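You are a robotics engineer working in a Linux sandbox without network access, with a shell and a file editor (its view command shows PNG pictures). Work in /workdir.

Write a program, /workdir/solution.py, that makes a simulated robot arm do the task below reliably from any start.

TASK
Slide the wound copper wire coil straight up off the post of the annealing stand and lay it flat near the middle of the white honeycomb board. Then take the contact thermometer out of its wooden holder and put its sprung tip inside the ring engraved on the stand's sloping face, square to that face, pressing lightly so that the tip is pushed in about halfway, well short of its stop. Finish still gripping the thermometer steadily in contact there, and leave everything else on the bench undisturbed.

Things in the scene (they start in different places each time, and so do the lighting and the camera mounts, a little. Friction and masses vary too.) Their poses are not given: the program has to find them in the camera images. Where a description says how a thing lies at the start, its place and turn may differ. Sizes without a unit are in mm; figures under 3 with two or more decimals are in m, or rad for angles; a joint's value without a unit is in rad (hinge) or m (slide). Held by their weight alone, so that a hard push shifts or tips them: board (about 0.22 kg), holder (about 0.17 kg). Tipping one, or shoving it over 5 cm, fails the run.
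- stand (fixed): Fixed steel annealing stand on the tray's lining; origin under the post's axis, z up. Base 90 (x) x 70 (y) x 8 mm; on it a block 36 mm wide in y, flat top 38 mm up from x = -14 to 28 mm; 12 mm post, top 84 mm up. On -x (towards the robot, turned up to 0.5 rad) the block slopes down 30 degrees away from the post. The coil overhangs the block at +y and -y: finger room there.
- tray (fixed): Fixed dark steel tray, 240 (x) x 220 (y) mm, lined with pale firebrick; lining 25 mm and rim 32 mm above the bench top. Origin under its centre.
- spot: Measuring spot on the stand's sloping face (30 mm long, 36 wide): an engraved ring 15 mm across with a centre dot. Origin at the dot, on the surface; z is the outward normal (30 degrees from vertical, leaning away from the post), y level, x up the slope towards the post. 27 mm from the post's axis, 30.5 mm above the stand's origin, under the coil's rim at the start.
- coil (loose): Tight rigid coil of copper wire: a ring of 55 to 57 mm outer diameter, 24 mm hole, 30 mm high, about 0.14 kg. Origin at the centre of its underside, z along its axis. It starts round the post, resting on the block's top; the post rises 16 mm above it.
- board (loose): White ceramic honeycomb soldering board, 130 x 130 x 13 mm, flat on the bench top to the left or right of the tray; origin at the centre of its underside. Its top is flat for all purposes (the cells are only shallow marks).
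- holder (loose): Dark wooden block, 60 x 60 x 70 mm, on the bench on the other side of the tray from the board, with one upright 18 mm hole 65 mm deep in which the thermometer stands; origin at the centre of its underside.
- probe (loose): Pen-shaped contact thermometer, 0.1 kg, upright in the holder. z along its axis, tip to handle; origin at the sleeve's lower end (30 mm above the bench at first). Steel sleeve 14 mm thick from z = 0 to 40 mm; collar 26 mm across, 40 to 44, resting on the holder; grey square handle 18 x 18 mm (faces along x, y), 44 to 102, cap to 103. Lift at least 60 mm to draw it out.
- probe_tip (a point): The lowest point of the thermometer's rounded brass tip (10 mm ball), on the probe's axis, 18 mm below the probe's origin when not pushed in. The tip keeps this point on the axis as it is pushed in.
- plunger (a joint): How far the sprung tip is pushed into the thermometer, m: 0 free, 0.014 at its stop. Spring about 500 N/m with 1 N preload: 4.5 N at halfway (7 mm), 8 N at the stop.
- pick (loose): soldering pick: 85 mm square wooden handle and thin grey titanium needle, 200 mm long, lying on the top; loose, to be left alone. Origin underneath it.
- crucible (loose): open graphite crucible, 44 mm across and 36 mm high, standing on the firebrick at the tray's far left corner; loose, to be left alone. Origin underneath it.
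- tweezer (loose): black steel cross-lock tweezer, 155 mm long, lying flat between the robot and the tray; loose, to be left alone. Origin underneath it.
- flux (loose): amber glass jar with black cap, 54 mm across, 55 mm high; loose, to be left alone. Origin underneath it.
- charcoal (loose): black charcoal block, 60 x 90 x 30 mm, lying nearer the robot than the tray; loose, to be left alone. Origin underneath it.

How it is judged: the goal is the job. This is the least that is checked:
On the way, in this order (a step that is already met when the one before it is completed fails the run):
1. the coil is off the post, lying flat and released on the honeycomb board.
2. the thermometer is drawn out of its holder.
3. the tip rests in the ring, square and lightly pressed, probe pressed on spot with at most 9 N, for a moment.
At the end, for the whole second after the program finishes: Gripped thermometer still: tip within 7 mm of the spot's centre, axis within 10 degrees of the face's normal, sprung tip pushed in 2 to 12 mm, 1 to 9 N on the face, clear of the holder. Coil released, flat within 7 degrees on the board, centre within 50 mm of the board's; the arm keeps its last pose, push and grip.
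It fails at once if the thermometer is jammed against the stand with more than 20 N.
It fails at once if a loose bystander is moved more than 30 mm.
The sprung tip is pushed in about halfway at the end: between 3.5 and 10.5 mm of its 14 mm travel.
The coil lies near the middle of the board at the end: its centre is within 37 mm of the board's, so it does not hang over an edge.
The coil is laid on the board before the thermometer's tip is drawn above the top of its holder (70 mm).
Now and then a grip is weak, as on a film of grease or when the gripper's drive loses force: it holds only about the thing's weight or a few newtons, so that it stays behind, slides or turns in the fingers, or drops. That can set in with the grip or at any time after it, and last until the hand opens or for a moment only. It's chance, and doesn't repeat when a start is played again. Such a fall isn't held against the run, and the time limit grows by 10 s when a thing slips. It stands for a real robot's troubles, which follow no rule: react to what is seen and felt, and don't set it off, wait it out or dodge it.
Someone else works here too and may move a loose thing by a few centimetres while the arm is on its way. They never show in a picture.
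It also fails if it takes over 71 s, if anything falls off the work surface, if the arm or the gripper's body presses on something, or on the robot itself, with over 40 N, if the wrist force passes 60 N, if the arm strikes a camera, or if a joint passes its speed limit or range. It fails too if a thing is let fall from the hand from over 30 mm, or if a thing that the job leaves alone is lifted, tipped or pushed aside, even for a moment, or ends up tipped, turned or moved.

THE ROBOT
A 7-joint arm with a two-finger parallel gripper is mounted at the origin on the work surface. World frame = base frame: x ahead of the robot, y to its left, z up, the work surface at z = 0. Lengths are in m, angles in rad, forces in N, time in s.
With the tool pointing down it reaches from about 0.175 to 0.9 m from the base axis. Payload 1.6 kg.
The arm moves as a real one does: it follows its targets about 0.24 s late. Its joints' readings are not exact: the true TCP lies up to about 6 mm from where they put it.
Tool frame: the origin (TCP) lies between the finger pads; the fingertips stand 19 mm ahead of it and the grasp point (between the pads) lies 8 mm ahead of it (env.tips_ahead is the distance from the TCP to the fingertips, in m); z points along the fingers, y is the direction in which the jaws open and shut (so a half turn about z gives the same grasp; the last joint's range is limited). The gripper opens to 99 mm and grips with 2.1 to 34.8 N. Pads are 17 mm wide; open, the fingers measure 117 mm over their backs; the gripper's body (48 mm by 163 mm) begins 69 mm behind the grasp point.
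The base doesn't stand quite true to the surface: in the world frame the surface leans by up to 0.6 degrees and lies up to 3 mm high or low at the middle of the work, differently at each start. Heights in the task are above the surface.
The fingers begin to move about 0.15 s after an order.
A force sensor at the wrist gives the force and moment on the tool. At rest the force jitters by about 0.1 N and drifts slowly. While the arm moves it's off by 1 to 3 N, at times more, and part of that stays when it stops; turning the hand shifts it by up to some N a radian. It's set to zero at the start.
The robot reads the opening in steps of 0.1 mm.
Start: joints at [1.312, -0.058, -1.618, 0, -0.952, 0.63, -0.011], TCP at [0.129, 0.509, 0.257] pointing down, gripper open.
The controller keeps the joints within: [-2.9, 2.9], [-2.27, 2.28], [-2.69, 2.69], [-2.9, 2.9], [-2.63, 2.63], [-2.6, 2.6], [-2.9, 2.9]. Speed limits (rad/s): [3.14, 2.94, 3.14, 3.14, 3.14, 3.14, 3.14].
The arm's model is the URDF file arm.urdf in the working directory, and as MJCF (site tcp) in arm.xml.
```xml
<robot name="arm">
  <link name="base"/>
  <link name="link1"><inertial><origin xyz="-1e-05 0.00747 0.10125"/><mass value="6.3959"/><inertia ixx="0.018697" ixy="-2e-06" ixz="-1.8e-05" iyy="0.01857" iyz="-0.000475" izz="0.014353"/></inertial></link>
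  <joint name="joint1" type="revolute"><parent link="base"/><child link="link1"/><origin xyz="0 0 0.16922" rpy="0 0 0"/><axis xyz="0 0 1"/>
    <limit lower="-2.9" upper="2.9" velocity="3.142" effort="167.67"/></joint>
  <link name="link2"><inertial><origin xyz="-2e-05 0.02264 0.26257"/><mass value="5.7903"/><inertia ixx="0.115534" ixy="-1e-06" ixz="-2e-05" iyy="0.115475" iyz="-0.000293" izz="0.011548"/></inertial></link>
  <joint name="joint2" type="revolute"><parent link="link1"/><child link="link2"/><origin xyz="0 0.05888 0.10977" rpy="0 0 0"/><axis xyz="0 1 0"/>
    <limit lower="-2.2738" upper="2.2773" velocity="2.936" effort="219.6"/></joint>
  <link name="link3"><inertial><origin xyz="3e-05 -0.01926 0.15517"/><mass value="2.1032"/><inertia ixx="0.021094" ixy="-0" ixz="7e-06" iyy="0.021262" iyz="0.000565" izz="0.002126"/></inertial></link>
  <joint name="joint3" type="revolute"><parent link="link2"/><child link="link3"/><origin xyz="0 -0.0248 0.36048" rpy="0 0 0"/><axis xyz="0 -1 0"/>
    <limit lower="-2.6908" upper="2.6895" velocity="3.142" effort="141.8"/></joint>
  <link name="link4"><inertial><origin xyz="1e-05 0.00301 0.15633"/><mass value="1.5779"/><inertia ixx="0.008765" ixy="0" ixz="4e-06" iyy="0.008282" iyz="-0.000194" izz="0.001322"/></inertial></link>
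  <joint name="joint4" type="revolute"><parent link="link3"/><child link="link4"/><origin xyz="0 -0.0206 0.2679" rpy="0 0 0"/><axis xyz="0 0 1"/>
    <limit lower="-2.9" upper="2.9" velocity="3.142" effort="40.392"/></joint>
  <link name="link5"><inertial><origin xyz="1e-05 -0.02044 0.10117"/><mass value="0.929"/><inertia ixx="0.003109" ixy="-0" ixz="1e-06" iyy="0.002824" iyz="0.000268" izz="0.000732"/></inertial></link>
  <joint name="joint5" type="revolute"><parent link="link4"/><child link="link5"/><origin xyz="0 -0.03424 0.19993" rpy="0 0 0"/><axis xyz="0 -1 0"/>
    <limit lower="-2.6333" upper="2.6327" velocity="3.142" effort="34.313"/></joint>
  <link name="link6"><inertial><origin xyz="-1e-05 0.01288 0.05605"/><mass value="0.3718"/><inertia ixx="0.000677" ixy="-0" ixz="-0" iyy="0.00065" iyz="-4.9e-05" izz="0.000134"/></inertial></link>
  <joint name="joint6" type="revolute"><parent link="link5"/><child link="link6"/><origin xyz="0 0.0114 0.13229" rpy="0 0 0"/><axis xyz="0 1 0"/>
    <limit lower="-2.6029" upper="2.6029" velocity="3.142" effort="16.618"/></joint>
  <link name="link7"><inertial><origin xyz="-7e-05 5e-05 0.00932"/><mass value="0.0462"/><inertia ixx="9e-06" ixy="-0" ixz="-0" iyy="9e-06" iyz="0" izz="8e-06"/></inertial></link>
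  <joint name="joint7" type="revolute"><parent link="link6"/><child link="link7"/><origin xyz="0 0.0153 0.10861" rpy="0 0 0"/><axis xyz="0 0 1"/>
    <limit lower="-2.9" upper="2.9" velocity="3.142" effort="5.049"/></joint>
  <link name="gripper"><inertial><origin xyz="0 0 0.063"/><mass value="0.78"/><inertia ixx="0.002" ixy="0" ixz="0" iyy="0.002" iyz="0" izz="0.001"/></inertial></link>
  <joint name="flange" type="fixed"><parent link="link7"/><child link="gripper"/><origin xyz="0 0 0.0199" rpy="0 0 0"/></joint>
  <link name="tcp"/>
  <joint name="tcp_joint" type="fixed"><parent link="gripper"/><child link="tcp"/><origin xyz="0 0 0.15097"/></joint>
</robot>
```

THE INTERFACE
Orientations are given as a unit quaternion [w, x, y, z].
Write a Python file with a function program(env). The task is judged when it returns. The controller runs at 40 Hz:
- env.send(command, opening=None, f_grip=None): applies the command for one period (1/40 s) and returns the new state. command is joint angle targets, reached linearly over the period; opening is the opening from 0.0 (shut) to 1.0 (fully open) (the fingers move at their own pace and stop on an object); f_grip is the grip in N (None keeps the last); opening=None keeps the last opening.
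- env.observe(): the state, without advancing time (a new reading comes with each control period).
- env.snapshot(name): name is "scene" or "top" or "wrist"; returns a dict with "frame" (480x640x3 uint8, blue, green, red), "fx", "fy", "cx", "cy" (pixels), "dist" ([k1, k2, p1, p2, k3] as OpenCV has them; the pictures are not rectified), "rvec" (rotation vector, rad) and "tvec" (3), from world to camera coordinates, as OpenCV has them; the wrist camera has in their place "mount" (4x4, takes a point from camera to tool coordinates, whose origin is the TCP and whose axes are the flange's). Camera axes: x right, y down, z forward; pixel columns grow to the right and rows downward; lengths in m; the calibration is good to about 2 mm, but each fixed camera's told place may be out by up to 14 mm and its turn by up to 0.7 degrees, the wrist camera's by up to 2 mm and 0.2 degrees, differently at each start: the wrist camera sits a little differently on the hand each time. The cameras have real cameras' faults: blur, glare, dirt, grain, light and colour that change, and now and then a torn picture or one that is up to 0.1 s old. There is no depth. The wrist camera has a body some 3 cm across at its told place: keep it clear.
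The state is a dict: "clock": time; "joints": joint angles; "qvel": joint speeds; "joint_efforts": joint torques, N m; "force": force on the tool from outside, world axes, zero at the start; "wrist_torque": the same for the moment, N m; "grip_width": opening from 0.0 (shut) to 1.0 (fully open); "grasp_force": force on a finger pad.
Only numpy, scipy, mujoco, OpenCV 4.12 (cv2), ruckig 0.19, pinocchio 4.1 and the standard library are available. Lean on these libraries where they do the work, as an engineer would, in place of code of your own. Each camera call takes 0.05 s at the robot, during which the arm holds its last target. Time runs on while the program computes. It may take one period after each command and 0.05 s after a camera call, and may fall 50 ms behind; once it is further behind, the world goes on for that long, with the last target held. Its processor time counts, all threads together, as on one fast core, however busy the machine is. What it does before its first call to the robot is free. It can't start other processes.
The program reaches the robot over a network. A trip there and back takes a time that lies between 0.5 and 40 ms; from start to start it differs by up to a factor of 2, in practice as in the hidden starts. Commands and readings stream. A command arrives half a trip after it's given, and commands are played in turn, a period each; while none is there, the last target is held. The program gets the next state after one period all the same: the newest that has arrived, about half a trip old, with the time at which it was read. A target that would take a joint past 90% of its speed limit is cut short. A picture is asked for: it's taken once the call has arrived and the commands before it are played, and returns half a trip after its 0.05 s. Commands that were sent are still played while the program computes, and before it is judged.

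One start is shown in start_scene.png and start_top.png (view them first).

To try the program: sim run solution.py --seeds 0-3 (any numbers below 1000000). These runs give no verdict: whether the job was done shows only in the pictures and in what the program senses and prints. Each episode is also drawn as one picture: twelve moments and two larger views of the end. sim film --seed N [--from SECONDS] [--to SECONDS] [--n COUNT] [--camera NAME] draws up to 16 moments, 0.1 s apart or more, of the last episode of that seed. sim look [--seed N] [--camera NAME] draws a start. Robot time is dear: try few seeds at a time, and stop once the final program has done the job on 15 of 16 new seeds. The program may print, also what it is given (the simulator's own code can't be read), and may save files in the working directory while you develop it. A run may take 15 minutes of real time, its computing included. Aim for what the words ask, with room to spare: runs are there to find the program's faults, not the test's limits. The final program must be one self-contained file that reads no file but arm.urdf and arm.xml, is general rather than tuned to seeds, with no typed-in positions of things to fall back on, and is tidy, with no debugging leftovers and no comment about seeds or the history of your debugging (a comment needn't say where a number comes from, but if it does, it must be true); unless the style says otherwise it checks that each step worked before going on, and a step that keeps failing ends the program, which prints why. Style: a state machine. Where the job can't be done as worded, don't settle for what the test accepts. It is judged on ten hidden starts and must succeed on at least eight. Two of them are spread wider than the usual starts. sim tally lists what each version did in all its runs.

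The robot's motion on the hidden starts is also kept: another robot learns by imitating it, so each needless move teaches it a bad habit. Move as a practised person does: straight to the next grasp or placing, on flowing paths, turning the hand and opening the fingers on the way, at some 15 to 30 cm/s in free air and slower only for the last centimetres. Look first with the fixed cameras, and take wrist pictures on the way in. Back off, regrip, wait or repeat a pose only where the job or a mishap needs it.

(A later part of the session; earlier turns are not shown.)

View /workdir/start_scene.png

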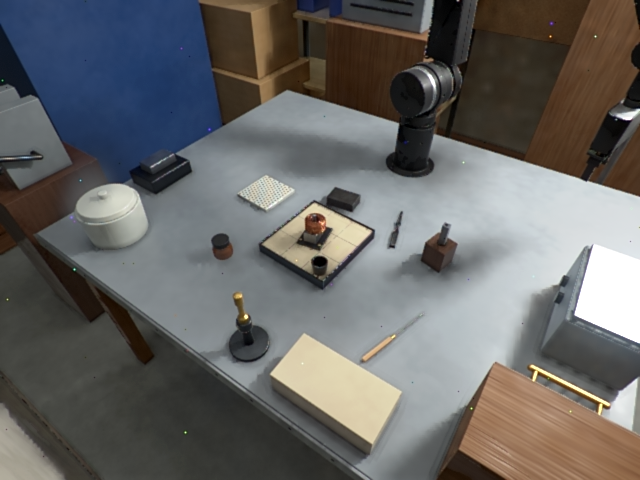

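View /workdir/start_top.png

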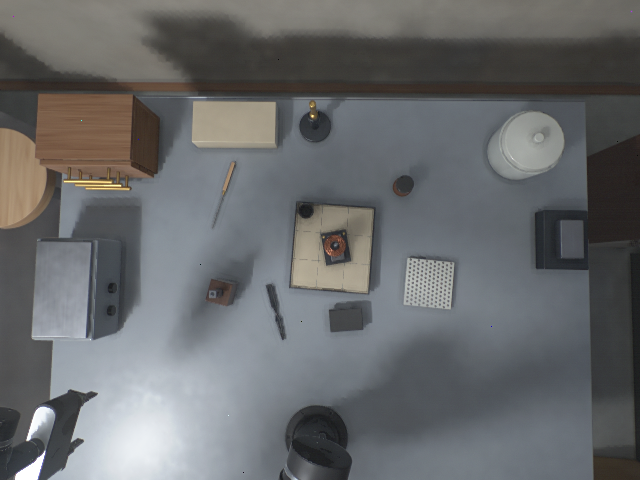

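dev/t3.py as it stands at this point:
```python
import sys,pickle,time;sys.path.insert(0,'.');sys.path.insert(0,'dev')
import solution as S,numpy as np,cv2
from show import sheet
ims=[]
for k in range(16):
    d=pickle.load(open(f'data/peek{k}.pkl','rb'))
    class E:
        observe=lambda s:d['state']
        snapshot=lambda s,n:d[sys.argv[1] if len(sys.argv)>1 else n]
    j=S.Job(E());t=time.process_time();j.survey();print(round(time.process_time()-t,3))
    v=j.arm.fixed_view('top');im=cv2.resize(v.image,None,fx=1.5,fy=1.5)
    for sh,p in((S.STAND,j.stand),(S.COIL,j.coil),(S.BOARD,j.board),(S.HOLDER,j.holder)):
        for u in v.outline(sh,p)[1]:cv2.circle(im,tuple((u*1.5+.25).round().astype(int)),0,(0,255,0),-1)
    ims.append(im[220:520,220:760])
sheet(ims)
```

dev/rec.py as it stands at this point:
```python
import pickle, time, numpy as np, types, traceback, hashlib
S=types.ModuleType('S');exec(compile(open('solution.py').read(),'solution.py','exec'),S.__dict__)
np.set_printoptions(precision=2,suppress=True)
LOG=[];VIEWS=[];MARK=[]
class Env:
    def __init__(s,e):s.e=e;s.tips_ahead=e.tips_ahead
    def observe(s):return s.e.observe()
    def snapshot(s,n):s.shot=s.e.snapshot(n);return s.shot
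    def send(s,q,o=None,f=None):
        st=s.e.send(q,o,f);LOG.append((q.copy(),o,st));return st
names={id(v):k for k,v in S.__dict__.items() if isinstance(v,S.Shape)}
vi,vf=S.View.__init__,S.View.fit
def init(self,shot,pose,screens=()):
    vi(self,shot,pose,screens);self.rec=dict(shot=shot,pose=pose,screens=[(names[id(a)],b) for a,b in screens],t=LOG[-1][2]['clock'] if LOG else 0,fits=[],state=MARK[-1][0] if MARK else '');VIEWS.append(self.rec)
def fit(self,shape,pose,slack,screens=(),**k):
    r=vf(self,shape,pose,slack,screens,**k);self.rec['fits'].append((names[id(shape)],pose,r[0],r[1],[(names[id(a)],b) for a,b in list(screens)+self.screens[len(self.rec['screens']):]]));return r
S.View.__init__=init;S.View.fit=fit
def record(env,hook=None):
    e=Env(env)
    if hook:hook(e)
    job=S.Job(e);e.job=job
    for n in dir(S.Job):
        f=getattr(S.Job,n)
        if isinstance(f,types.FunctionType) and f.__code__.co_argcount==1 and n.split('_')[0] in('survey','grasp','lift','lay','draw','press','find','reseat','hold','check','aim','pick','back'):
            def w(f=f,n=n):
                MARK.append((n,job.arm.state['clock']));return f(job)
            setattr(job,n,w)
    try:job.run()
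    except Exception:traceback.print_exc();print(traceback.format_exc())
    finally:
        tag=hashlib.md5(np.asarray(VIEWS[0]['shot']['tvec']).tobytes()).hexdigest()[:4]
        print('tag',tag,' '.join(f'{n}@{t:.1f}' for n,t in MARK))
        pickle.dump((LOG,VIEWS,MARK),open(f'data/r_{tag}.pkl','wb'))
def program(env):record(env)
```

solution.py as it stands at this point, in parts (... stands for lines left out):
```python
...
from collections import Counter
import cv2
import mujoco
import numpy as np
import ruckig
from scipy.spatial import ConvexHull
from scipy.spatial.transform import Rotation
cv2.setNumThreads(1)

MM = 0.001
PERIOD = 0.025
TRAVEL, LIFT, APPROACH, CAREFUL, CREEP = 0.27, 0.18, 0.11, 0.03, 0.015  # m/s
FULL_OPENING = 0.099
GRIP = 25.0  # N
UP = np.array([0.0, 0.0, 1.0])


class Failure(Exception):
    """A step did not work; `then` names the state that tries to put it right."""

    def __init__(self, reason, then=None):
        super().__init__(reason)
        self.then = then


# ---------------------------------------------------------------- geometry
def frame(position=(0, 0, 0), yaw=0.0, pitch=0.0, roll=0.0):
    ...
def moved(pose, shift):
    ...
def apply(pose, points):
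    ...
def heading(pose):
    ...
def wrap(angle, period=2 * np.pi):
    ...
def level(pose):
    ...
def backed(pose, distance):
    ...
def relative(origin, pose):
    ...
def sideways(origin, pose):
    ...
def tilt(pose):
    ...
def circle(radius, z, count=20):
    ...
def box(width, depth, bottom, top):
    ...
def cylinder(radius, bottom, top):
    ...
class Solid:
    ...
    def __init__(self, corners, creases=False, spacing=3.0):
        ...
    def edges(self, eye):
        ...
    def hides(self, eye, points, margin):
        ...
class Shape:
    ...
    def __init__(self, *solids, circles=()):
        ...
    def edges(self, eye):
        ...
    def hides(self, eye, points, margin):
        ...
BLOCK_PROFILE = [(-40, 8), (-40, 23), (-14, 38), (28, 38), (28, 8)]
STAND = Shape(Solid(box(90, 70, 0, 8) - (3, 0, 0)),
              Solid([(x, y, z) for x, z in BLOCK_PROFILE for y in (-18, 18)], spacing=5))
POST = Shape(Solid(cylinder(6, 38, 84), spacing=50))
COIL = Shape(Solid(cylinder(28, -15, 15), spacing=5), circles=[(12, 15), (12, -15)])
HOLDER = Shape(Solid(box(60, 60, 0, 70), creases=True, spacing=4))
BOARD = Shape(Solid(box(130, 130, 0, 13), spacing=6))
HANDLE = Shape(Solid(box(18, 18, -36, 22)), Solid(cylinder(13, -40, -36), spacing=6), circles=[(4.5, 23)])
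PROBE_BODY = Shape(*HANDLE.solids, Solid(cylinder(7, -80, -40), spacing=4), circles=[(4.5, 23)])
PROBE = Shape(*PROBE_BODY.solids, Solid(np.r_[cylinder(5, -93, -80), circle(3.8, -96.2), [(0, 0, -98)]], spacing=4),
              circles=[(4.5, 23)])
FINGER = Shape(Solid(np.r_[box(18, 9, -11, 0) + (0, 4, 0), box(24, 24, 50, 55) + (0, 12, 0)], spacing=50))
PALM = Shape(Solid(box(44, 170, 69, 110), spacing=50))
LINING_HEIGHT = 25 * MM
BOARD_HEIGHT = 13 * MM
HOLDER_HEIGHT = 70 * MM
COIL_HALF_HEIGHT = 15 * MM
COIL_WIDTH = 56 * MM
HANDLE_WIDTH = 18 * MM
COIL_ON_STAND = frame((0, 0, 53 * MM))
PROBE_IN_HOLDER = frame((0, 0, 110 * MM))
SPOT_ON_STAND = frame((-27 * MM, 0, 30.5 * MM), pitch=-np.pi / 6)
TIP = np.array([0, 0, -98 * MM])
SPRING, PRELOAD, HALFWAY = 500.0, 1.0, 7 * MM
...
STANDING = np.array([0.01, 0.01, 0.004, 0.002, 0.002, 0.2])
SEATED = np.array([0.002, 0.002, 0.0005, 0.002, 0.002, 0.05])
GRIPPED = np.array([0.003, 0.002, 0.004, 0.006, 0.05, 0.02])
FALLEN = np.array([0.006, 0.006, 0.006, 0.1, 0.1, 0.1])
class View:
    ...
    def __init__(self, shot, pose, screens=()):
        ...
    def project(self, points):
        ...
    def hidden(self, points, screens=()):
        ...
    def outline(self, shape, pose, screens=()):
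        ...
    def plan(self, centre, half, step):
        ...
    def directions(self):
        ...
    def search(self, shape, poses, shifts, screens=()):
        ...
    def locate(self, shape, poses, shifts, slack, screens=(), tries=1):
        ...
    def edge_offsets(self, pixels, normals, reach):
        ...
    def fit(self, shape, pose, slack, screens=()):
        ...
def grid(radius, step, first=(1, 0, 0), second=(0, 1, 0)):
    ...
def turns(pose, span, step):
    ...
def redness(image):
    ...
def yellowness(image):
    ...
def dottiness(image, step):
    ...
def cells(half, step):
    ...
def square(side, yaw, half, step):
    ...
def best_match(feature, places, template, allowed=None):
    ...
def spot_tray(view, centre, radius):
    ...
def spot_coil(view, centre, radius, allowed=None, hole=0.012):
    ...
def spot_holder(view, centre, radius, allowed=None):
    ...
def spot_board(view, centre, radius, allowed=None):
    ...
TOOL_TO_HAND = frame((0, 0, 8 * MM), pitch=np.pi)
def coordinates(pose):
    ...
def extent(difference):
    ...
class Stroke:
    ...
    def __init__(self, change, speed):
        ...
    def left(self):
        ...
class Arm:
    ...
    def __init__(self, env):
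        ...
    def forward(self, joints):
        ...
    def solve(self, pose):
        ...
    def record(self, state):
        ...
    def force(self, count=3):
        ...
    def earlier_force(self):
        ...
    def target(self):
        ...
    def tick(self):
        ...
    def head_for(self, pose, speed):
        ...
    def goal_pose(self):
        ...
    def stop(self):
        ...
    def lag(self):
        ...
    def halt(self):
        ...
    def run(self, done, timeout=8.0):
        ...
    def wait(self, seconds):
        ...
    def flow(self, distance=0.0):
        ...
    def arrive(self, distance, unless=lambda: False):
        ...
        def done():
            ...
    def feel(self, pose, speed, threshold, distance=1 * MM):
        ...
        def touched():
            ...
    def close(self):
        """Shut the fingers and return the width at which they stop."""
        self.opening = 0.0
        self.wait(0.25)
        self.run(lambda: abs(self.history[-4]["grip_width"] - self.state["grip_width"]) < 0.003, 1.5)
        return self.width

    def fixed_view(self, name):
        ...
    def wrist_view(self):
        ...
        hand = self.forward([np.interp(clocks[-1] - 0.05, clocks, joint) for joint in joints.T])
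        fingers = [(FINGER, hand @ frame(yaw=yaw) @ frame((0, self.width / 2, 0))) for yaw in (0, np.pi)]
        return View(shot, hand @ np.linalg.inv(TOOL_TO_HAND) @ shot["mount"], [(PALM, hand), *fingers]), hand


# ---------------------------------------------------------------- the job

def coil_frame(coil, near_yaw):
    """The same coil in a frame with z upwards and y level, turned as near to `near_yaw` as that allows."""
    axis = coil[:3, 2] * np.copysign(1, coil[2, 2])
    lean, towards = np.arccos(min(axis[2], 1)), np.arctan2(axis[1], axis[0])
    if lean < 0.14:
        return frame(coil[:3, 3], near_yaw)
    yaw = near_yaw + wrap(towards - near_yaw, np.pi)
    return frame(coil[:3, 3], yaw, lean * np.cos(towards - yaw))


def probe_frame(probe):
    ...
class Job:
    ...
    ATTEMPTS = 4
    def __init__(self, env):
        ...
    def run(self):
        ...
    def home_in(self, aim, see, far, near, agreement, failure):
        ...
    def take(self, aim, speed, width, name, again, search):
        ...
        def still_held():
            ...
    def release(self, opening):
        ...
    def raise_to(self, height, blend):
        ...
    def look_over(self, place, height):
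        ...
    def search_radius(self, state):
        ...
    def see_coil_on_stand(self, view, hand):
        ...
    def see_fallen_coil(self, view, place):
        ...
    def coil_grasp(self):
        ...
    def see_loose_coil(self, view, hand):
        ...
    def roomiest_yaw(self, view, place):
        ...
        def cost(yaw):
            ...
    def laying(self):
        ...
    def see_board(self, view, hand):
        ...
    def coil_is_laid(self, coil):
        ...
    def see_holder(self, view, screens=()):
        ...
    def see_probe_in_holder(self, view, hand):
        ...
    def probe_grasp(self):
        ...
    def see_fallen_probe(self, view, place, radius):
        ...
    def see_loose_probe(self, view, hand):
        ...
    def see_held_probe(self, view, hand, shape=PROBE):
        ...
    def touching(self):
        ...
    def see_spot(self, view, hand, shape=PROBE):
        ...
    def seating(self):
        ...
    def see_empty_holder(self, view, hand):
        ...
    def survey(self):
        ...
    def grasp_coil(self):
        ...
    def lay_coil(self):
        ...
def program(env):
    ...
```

```bash
cd /workdir; python - <<'E'
s=open('solution.py').read()
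a=s.index("def coil_frame(")
s=s[:a]+'''def coil_grasps(coil):
    """Ways to grip a fallen coil, each as the hand's pose and the coil's frame that goes with it.

    A coil on its side is gripped aslant, so that the hand can lay it flat by leaning the other way."""
    centre, axis = coil[:3, 3], coil[:3, 2] * np.copysign(1, coil[2, 2])
    lean, towards = np.arccos(min(axis[2], 1)), np.arctan2(axis[1], axis[0])
    if lean < FLAT:
        options = [(yaw, 0) for yaw in np.linspace(-1.5, 1.5, 13)]
    else:
        yaw = wrap(towards, np.pi)
        lean *= np.cos(towards - yaw)
        options = [(yaw, lean)] + [(yaw, lean - np.copysign(np.pi, lean))] * int(abs(lean) > 1.4)
    return [(frame(centre + 3 * MM * UP, yaw, np.clip(lean, -0.85, 0.75)), frame(centre, yaw, lean)) for yaw, lean in options]


def probe_grasp(probe):
    """A fallen probe is gripped aslant with its tip on the camera's side: the hand's pose and the probe's frame."""
    yaw = np.arctan2(-probe[1, 2], -probe[0, 2])
    return frame(probe[:3, 3] + 5 * MM * UP, yaw, -0.55), frame(probe[:3, 3], yaw, -tilt(probe))


class Job:
    """The state machine: each state is a method that returns the name of the next one, or raises Failure."""

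    ATTEMPTS = 4

    def __init__(self, env):
        self.arm = Arm(env)
        self.failures = Counter()
        self.stand = self.coil = self.board = self.holder = None
        self.held = np.eye(4)  # pose of the gripped thing in the hand's frame
        self.fallen = None  # hand pose and thing's pose for picking up what was dropped
        self.sight = None  # direction from the probe's tip to the wrist camera, in the probe's frame
        self.force_zero = None

    def run(self):
        state = "survey"
        while state != "done":
            try:
                state = getattr(self, state)()
            except Failure as failure:
                self.arm.stop()
                self.failures[state] += 1
                print(f"{self.arm.state['clock']:.1f} s, {state}: {failure}")
                if self.failures[state] >= self.ATTEMPTS:
                    print(f"Giving up: {state} keeps failing.")
                    return
                state = failure.then
        print(f"{self.arm.state['clock']:.1f} s: done.")

    # -------- moves shared by the states

    def hand_for(self, pose):
        """The hand's pose that brings what it holds (or its own grasp point, if empty) to the pose."""
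        return pose @ np.linalg.inv(self.held)

    def home_in(self, aim, see, far, near, agreement, failure):
        """Swing in over the aim at `far` and come down its z axis towards `near` while wrist pictures correct it.

        `see` returns a better aim, or None. Returns, with the hand still moving, once two pictures agree."""
        arm = self.arm
        if sideways(aim, arm.goal_pose() @ self.held) > 0.04:
            arm.head_for(self.hand_for(backed(aim, far)), TRAVEL)
            arm.flow(0.035)
        arm.head_for(self.hand_for(backed(aim, near)), APPROACH)

        def in_view():
            x, y, z = relative(aim, arm.hand @ self.held)[:3, 3]
            return np.hypot(x, y) < 0.04 and z > near - 0.01
        arm.run(in_view, 1.5)
        last = None
        for picture in range(8):
            found = see(*arm.wrist_view())
            if found is not None:
                if last is not None:
                    x, y, z = (last - self.hand_for(found))[:3, 3] @ found[:3, :3]
                    if np.hypot(x, y) < agreement and abs(z) < 8 * MM:
                        return backed(found, z / 2)
                last = self.hand_for(found)
                arm.head_for(self.hand_for(backed(found, near)), APPROACH)
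            arm.wait(0.15 if picture else 0.25)
            arm.flow(0.02)
        arm.head_for(self.hand_for(backed(aim, far)), LIFT)
        arm.arrive(0.02)
        raise failure

    def take(self, aim, speed, width, name, again, search):
        """Go down to the aim and grip; from then on, losing the thing leads to the state `search`."""
        arm = self.arm
        if arm.feel(aim, speed, 7.0, 3 * MM):
            arm.halt()
            blocked = relative(aim, arm.hand)[2, 3] > 8 * MM
            arm.head_for(backed(arm.hand, 0.05 if blocked else 2 * MM), APPROACH)
            arm.flow()
            if blocked:
                raise Failure(f"the fingers met something on the way to the {name}", search)
        opening = arm.opening
        arm.close()
        gripped, force = arm.width, arm.state["grasp_force"]
        if abs(gripped - width) > 5 * MM or force < GRIP / 2:
            self.release(opening)
            raise Failure(f"poor grip on the {name}: {gripped / MM:.0f} mm wide, {force:.0f} N", again)

        def still_held():
            if arm.width < width - 7 * MM:
                arm.watch, arm.opening, self.held = None, opening, np.eye(4)
                raise Failure(f"the {name} slipped out of the fingers", search)
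        arm.watch = still_held

    def release(self, opening):
        arm = self.arm
        arm.watch, arm.opening, self.held = None, opening, np.eye(4)
        clear = min(arm.width + 10 * MM, opening * FULL_OPENING - 2 * MM)
        arm.run(lambda: arm.width > clear, 1.0)

    def raise_to(self, height, blend):
        arm = self.arm
        arm.head_for(moved(arm.goal_pose(), max(height - arm.goal[2], 0) * UP), LIFT)
        arm.flow(blend)

    def look_over(self, place, height):
        """Bring the hand upright over a place and take a steady wrist picture."""
        arm = self.arm
        if np.linalg.norm(place[:2] - arm.goal[:2]) > 0.02:
            self.raise_to(height, 0.04)
        arm.head_for(frame(np.r_[place[:2], height], np.clip(arm.goal[3], -1, 1)), TRAVEL)
        arm.arrive(5 * MM)
        return arm.wrist_view()[0]

    def pick_up(self, shape, width, name, search):
        """Grip a fallen thing as planned in `self.fallen`."""
        grasp, thing = self.fallen

        def see(view, _):
            found, match = view.locate(shape, [thing], grid(0.03, 0.0015), FALLEN)
            return moved(grasp, (found - thing)[:3, 3]) if match > 0.4 else None
        self.arm.opening = (width + 0.028) / FULL_OPENING
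        aim = self.home_in(grasp, see, 0.13, 0.06, 4 * MM, Failure(f"the fallen {name} is not where it seemed", search))
        self.arm.head_for(backed(aim, 0.04), APPROACH)
        self.arm.flow(0.005)
        self.take(aim, CAREFUL, width, name, search, search)
        self.held = relative(self.arm.hand, moved(thing, (aim - grasp)[:3, 3]))

    # -------- what the wrist camera finds

    def search_radius(self):
        return np.full(2, 0.07 + 0.03 * min(self.failures.total(), 2))

    def see_coil_on_stand(self, view, _):
        place, _ = spot_coil(view, self.coil[:3, 3], self.search_radius())
        coil, match = view.locate(COIL, [frame(place)], grid(0.006, 0.0015), STANDING)
        if match < 0.35:
            return None
        guess = frame(coil[:3, 3], heading(self.stand)) @ np.linalg.inv(COIL_ON_STAND)
        stand, match = view.locate(STAND, turns(guess, 0.5, 0.1), grid(0.006, 0.002), STANDING, [(COIL, coil)])
        if match < 0.4:
            return None
        # The fixed camera's error is much the same all over the bench.
        shift = (stand - self.stand)[:3, 3]
        self.board, self.holder = moved(self.board, shift), moved(self.holder, shift)
        self.stand, self.coil = stand, frame(coil[:3, 3], heading(stand))
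        return self.coil

    def coil_on_board(self):
        return frame(self.board[:3, 3] + (BOARD_HEIGHT + COIL_HALF_HEIGHT) * UP, heading(self.arm.goal_pose()))

    def coil_is_laid(self, coil):
        return sideways(self.board, coil) < 0.025 and abs(coil[2, 2]) > np.cos(FLAT)

    def see_board(self, view, hand):
        """Where the held coil is to lie; notes on the way whether it has shifted in the fingers."""
        expected = hand @ self.held
        coil, match = view.fit(COIL, expected, GRIPPED)
        if match < 0.5:
            poses = [expected @ frame(pitch=pitch) for pitch in np.linspace(-0.9, 0.9, 13)]
            shifted, better = view.locate(COIL, poses, grid(0.024, 0.002, hand[:3, 0], hand[:3, 2]), GRIPPED, tries=3)
            if better > match + 0.1:
                coil = shifted
        x, _, z, _, pitch, _ = coordinates(relative(expected, coil))
        if np.hypot(x, z) > 6 * MM or abs(pitch) > 0.08:
            self.held = self.held @ frame((x, 0, z), pitch=pitch)
        view.screens.append((COIL, coil))
        place, likeness = spot_board(view, self.board[:3, 3], self.search_radius())
        if likeness < 0.5:
            return None
        self.board = frame(place)
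        return self.coil_on_board()

    def see_holder(self, view, screens=()):
        place, _ = spot_holder(view, self.holder[:3, 3], self.search_radius())
        holder = view.search(HOLDER, turns(frame(place, heading(self.holder)), 0.78, 0.13), grid(0.014, 0.002), screens)[0]
        holder, match = view.fit(HOLDER, holder, STANDING, screens or [(HANDLE, holder @ PROBE_IN_HOLDER)])
        if match < 0.45:
            return False
        yaw = heading(holder)
        self.holder = frame(holder[:3, 3], yaw if abs(yaw) < 0.95 else wrap(yaw, np.pi / 2))
        return True

    def see_probe_in_holder(self, view, _):
        if not self.see_holder(view):
            return None
        seat = self.holder @ PROBE_IN_HOLDER
        probe, match = view.fit(HANDLE, seat, SEATED)
        if match < 0.5 or self.failures:
            turned, better = view.locate(HANDLE, turns(seat, 0.78, 0.13), grid(0.002, 0.001), SEATED, tries=2)
            if better > match + 0.08:
                probe, match = turned, better
        return level(probe) if match > 0.35 else None

    def see_held_probe(self, view, hand, shape=PROBE):
        """Measure how the probe sits in the fingers; True if it could be seen."""
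        expected = hand @ self.held
        probe, match = view.fit(shape, expected, GRIPPED)
        if match < 0.5:
            poses = [expected @ frame(pitch=pitch) for pitch in np.linspace(-0.6, 0.6, 21)]
            shifts = grid(0.03, 0.002, expected[:3, 2], 0.15 * expected[:3, 0])
            shifted, better = view.locate(shape, poses, shifts, GRIPPED, tries=2)
            if better > match + 0.08:
                probe, match = shifted, better
        if match > 0.3:
            self.held = relative(hand, probe)
        return match > 0.3

    def probe_on_spot(self):
        """The probe's pose when it stands square on the spot, its tip just touching."""
        return level(self.stand) @ SPOT_ON_STAND @ frame(-TIP)

    def see_spot(self, view, hand, shape=PROBE):
        if not self.see_held_probe(view, hand, shape):
            return None
        probe = hand @ self.held
        stand, match = view.locate(STAND, [self.stand], grid(0.02, 0.0015), STANDING, [(PROBE, probe), (POST, self.stand)])
        if match < 0.4:
            return None
        self.stand, self.sight = stand, relative(probe, view.pose)[:3, 3] - TIP
        return self.probe_on_spot()

    def see_empty_holder(self, view, hand):
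        if self.see_held_probe(view, hand) and self.see_holder(view, [(PROBE, hand @ self.held)]):
            return self.holder @ PROBE_IN_HOLDER
        return None

    def red_spot(self, view, radius):
        """The most coil-like patch of colour round the hand's place, and how like it is."""
        def allowed(x, y):
            places = np.stack([x, y, np.full_like(x, 0.05)], axis=-1)
            visible = ~view.hidden(places.reshape(-1, 3)).reshape(x.shape)
            return visible & (np.linalg.norm(places[..., :2] - self.holder[:2, 3], axis=-1) > 0.06)
        return spot_coil(view, np.r_[self.arm.hand[:2, 3], 0.035], (radius, radius), allowed, hole=0)

    def see_fallen_coil(self, view):
        place, _ = self.red_spot(view, 0.16)
        ray = (view.pose[:3, 3] - place) / (view.pose[2, 3] - place[2])
        rings = (0, 1), (0.3, 8), (0.6, 12), (0.95, 16), (1.3, 16), (np.pi / 2, 20)
        poses = [frame(place, yaw, lean) for lean, count in rings for yaw in np.arange(count) * 2 * np.pi / count]
        shifts = np.vstack([grid(0.016, 0.002) + (height - place[2]) * ray for height in (0.015, 0.028, 0.042, 0.058, 0.078)])
        coil, match = view.locate(COIL, poses, shifts, FALLEN, tries=8)
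        return coil if match > 0.45 else None

    def see_fallen_probe(self, view):
        poses = [frame(np.r_[self.arm.hand[:2, 3], floor + 0.012], yaw, -np.pi / 2) @ frame((0, 0, 0.04))
                 for floor in (0, LINING_HEIGHT) for yaw in np.arange(48) * np.pi / 24]
        fits = [view.locate(PROBE, [pose @ frame(pitch=pitch) for pitch in (-0.2, 0, 0.2)], grid(0.012, 0.0015), FALLEN)
                for pose in view.search(PROBE, poses, grid(0.16, 0.004))[:10]]
        probe, match = max(fits, key=lambda fit: fit[1])
        return probe if match > 0.5 else None

    def awkwardness(self, view, hand):
        """Low for a grasp with plain ground under the fingers, room for palm and camera, and little turning."""
        prints = np.vstack([grid(0.012, 0.003) + (0, side * 0.044, -0.012) for side in (-1, 1)])
        pixels = view.project(apply(level(hand), prints))[0].astype(np.float32).reshape(2, -1, 2)
        clutter = cv2.remap(view.smooth, pixels, None, cv2.INTER_LINEAR).std(axis=1).sum()
        tops = [apply(self.stand, (0, 0, 0.084)), apply(self.holder, (0, 0, 0.133))]
        x, y, z = apply(np.linalg.inv(hand), tops).T
        crowded = np.any((x > -0.045) & (x < np.where(z > 0.11, 0.11, 0.045)) & (np.abs(y) < 0.105) & (z > 0.05))
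        return clutter + 15 * extent(coordinates(hand) * (0, 0, 0, 1, 0, 0)) / 0.2 + 60 * max(-hand[2, 0], 0) + 500 * crowded

    # -------- states of the plain job

    def survey(self):
        view = self.arm.fixed_view(("top", "scene")[self.failures["survey"] % 2])
        likeness = {}
        tray, likeness["tray"] = spot_tray(view, WORK_AREA_CENTRE, (0.25, 0.25))
        coil, likeness["coil"] = spot_coil(view, apply(COIL_ON_STAND, tray), (0.08, 0.08))
        row = tray * (1, 1, 0) - (0.08, 0, 0)
        board, likeness["board"] = spot_board(view, row, (0.22, 0.48), lambda x, y: np.abs(y - tray[1]) > 0.15)
        holder, likeness["holder"] = spot_holder(view, row + (0, 0.32 * np.sign(tray[1] - board[1]), 0), (0.2, 0.19))
        weakest = min(likeness, key=likeness.get)
        if likeness[weakest] < 0.5:
            raise Failure(f"the {weakest} is not to be seen", "survey")
        stands = turns(frame(coil) @ np.linalg.inv(COIL_ON_STAND), 0.7, 0.1)
        self.stand = view.search(STAND, stands, grid(0.006, 0.002), [(COIL, frame(coil))])[0]
        self.coil, self.board = frame(coil, heading(self.stand)), frame(board)
        self.holder = view.search(HOLDER, turns(frame(holder), 0.78, 0.13), grid(0.016, 0.002))[0]
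        return "grasp_coil"

    def grasp_coil(self):
        self.arm.opening = 1.0
        aim = self.home_in(self.coil, self.see_coil_on_stand, 0.135, 0.05, 4 * MM,
                           Failure("the wrist camera does not find the coil on the stand", "grasp_coil"))
        self.take(aim, APPROACH, COIL_WIDTH, "coil", "grasp_coil", "find_coil")
        return "lay_coil"

    def lay_coil(self):
        arm = self.arm
        self.raise_to(COIL_CARRY_HEIGHT, 0.028)
        aim = self.home_in(self.coil_on_board(), self.see_board, 0.12, 0.04, 10 * MM,
                           Failure("the wrist camera does not find the board", "lay_coil"))
        arm.head_for(self.hand_for(backed(aim, 11 * MM)), APPROACH)
        arm.flow(0.003)
        if not arm.feel(self.hand_for(backed(aim, -20 * MM)), CREEP, 3.0):
            raise Failure("the coil does not touch the board", "lay_coil")
        arm.halt()
        self.coil = arm.hand @ self.held
        self.release(0.85)
        return "check_coil"

    def check_coil(self):
        for _ in range(3):
            coil, match = self.arm.wrist_view()[0].locate(COIL, [self.coil], grid(0.008, 0.002), FALLEN)
            if match > 0.4 and self.coil_is_laid(coil):
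                return "grasp_probe"
        raise Failure("the coil does not lie flat in the middle of the board", "find_coil")

    def grasp_probe(self):
        arm = self.arm
        seat = self.holder @ PROBE_IN_HOLDER
        if sideways(seat, arm.goal_pose()) > 0.04:
            self.raise_to(0.15, 0.075)
        else:
            arm.opening = PROBE_OPENING
        aim = self.home_in(seat, self.see_probe_in_holder, 0.135, 0.052, 4 * MM,
                           Failure("the wrist camera does not find the thermometer in its holder", "find_probe"))
        self.take(aim, APPROACH, HANDLE_WIDTH, "thermometer", "grasp_probe", "find_probe")
        return "draw_probe"

    def draw_probe(self):
        self.raise_to(PROBE_CARRY_HEIGHT, 0.04)
        return "touch_spot"

    def touch_spot(self):
        arm = self.arm
        aim = self.home_in(self.probe_on_spot(), self.see_spot, 0.105, 0.025, 3 * MM,
                           Failure("the wrist camera does not find the spot", "reseat_probe"))
        # The last stretch follows the camera's line of sight, along which an error of depth does no harm.
        inwards = -aim[:3, :3] @ self.sight / np.linalg.norm(self.sight)
        arm.head_for(self.hand_for(moved(aim, -11 * MM * inwards)), APPROACH)
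        arm.flow(0.003)
        if not arm.feel(self.hand_for(moved(aim, 18 * MM * inwards)), CREEP, TOUCH):
            raise Failure("the tip does not bear on the stand", "reseat_probe")
        self.force_zero = arm.earlier_force()
        pushed_in = (TOUCH - PRELOAD) / SPRING
        touch = moved(arm.hand, -pushed_in * inwards)
        arm.stop()
        arm.head_for(moved(touch, -HALFWAY * aim[:3, 2]), CREEP)
        return "press"

    def press(self):
        """Bring the spring's force to that of half its travel, and see that it stays there."""
        arm = self.arm
        normal = self.probe_on_spot()[:3, 2]

        def excess():
            return (arm.force(8) - self.force_zero) @ normal - PRELOAD - SPRING * HALFWAY
        for _ in range(3):
            arm.arrive(0.4 * MM)
            arm.wait(0.2)
            if abs(excess()) < 0.7:
                break
            arm.head_for(moved(arm.goal_pose(), np.clip(excess() / SPRING, -5 * MM, 5 * MM) * normal), CREEP)
        else:
            raise Failure("the force does not follow the hand, so the thermometer slides in the fingers", "reseat_probe")
        before = excess()
        if self.see_spot(*arm.wrist_view(), PROBE_BODY) is not None:
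            probe = relative(self.stand @ SPOT_ON_STAND, arm.hand @ self.held)
            miss = np.linalg.norm((probe[:3, 3] - probe[:3, 2] * probe[2, 3] / probe[2, 2])[:2])
            if miss > 4.5 * MM or tilt(probe) > 0.1:
                raise Failure(f"the tip is {miss / MM:.0f} mm off the spot, {np.degrees(tilt(probe)):.0f} degrees from square", "touch_spot")
        arm.wait(0.3)
        if abs(excess()) > 0.9 or excess() < before - 0.5:
            raise Failure("the force on the tip does not hold", "press")
        return "done"

    # -------- states after a mishap

    def find_coil(self):
        """Look for a coil that stayed behind or fell: below the hand first, then where a fixed camera suggests."""
        arm = self.arm
        arm.opening = 1.0
        place, tries = arm.hand[:3, 3], self.failures["find_coil"]
        if tries:
            place, _ = self.red_spot(arm.fixed_view(("top", "scene")[tries % 2]), 0.35)
        view = self.look_over(place, 0.19)
        coil = self.see_fallen_coil(view)
        if coil is None:
            raise Failure("the coil is not to be seen", "find_coil")
        if sideways(self.stand, coil) < 0.012 and abs(coil[2, 2]) > np.cos(0.3):
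            self.coil = frame(apply(self.stand, COIL_ON_STAND[:3, 3]), heading(self.stand))
            return "grasp_coil"
        if self.coil_is_laid(coil):
            return "grasp_probe"
        self.fallen = min(coil_grasps(coil), key=lambda option: self.awkwardness(view, option[0]))
        return "pick_up_coil"

    def pick_up_coil(self):
        self.pick_up(COIL, COIL_WIDTH, "coil", "find_coil")
        return "lay_coil"

    def find_probe(self):
        """Look for a thermometer that stayed behind or fell: below the hand first, then along its way."""
        arm = self.arm
        arm.opening = 1.0
        holder, spot = self.holder[:3, 3], self.probe_on_spot()[:3, 3]
        place = (arm.hand[:3, 3], spot, (holder + spot) / 2, holder)[self.failures["find_probe"]]
        view = self.look_over(place, 0.22)
        if sideways(self.holder, arm.hand) < 0.12 and self.see_probe_in_holder(view, None) is not None:
            return "grasp_probe"
        probe = self.see_fallen_probe(view)
        if probe is None:
            raise Failure("the thermometer is not to be seen", "find_probe")
        self.fallen = probe_grasp(probe)
        return "pick_up_probe"

    def pick_up_probe(self):
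        self.pick_up(PROBE, HANDLE_WIDTH, "thermometer", "find_probe")
        return "draw_probe"

    def reseat_probe(self):
        """Stand the thermometer back in its holder, to grip it afresh."""
        arm = self.arm
        spot = self.probe_on_spot()
        if sideways(spot, arm.hand @ self.held) < 0.04:
            arm.head_for(moved(arm.goal_pose(), 0.11 * spot[:3, 2]), LIFT)
            arm.flow(0.04)
        aim = self.home_in(self.holder @ PROBE_IN_HOLDER, self.see_empty_holder, 0.14, 0.085, 2 * MM,
                           Failure("the wrist camera does not find the holder", "reseat_probe"))
        arm.feel(self.hand_for(backed(aim, -5 * MM)), CAREFUL, 4.0)
        arm.halt()
        if relative(aim, arm.hand @ self.held)[2, 3] > 0.03:
            arm.head_for(self.hand_for(backed(aim, 0.085)), APPROACH)
            arm.flow()
            raise Failure("the thermometer does not enter its holder", "reseat_probe")
        self.release(PROBE_OPENING)
        return "grasp_probe"


def program(env):
    Job(env).run()
'''
s=s.replace('''UP = np.array''','''TOUCH = 2.0  # N at which the tip counts as touching
FLAT = 0.14  # rad of tilt up to which the coil counts as lying flat
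PROBE_OPENING = 0.65
COIL_CARRY_HEIGHT, PROBE_CARRY_HEIGHT = 0.165, 0.245
WORK_AREA_CENTRE = np.array([0.54, 0.0, 0.0])  # halfway through the arm's reach
UP = np.array''')
s=s.replace('''        """Shut the fingers and return the width at which they stop."""
''','''        """Shut the fingers and wait until they stop."""
''').replace('''1.5)
        return self.width
''','''1.5)
''')
s=s.replace('''            self.raise_to(0.15, 0.075)
        else:
            arm.opening = PROBE_OPENING
''','''            self.raise_to(0.15, 0.075)
''').replace("PROBE_OPENING = 0.65","OPENING = 0.85").replace("PROBE_OPENING","OPENING").replace("self.release(0.85)","self.release(OPENING)")
s=s.replace("def __init__(self, reason, then=None)","def __init__(self, reason, then)")
open('solution.py','w').write(s)
E
sed -i "s/'hold','check','aim','pick','back')/'touch','check','pick') and n not in('probe_on_spot',)/" dev/rec.py
python dev/t3.py scene 2>&1 | tail -3; sim run dev/rec.py --seeds 3-6
```

```text
0.075
0.067
0.065
seed 3: ran (22.11 s, 0.14 s of it while the program computed)
  peaks (forces smoothed over 0.04 s; joint_speed as a share of its limit): {'wrist_N': 12.88, 'joint_speed': 0.64}; upsets: ['board was moved 25 mm at 4.7 s']
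  printed:
    20.8 s: done.
    tag 9b35 survey@0.0 grasp_coil@0.1 lay_coil@5.2 check_coil@9.6 grasp_probe@9.7 draw_probe@15.1 touch_spot@15.8 press@19.6
seed 4: ran (21.53 s)
  peaks (forces smoothed over 0.04 s; joint_speed as a share of its limit): {'wrist_N': 12.17, 'joint_speed': 0.24}
  printed:
    20.2 s: done.
    tag f66b survey@0.0 grasp_coil@0.1 lay_coil@5.2 check_coil@9.3 grasp_probe@9.4 draw_probe@14.6 touch_spot@15.3 press@18.8
seed 5: ran (20.85 s, 0.05 s of it while the program computed)
  peaks (forces smoothed over 0.04 s; joint_speed as a share of its limit): {'wrist_N': 13.9, 'joint_speed': 0.44}
  printed:
    19.5 s: done.
    tag 185b survey@0.0 grasp_coil@0.1 lay_coil@4.8 check_coil@8.8 grasp_probe@8.9 draw_probe@14.1 touch_spot@14.8 press@18.3
seed 6: ran (22.26 s, 0.05 s of it while the program computed)
  peaks (forces smoothed over 0.04 s; joint_speed as a share of its limit): {'wrist_N': 13.95, 'joint_speed': 0.24}
  printed:
    20.9 s: done.
    tag e037 survey@0.0 grasp_coil@0.1 lay_coil@5.4 check_coil@10.0 grasp_probe@10.0 draw_probe@15.2 touch_spot@15.9 press@19.4
seed 3 drawn, picture: /workdir/pics/film_26_3.png
seed 4 drawn, picture: /workdir/pics/film_26_4.png
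seed 5 drawn, picture: /workdir/pics/film_26_5.png
seed 6 drawn, picture: /workdir/pics/film_26_6.png
4 run
```

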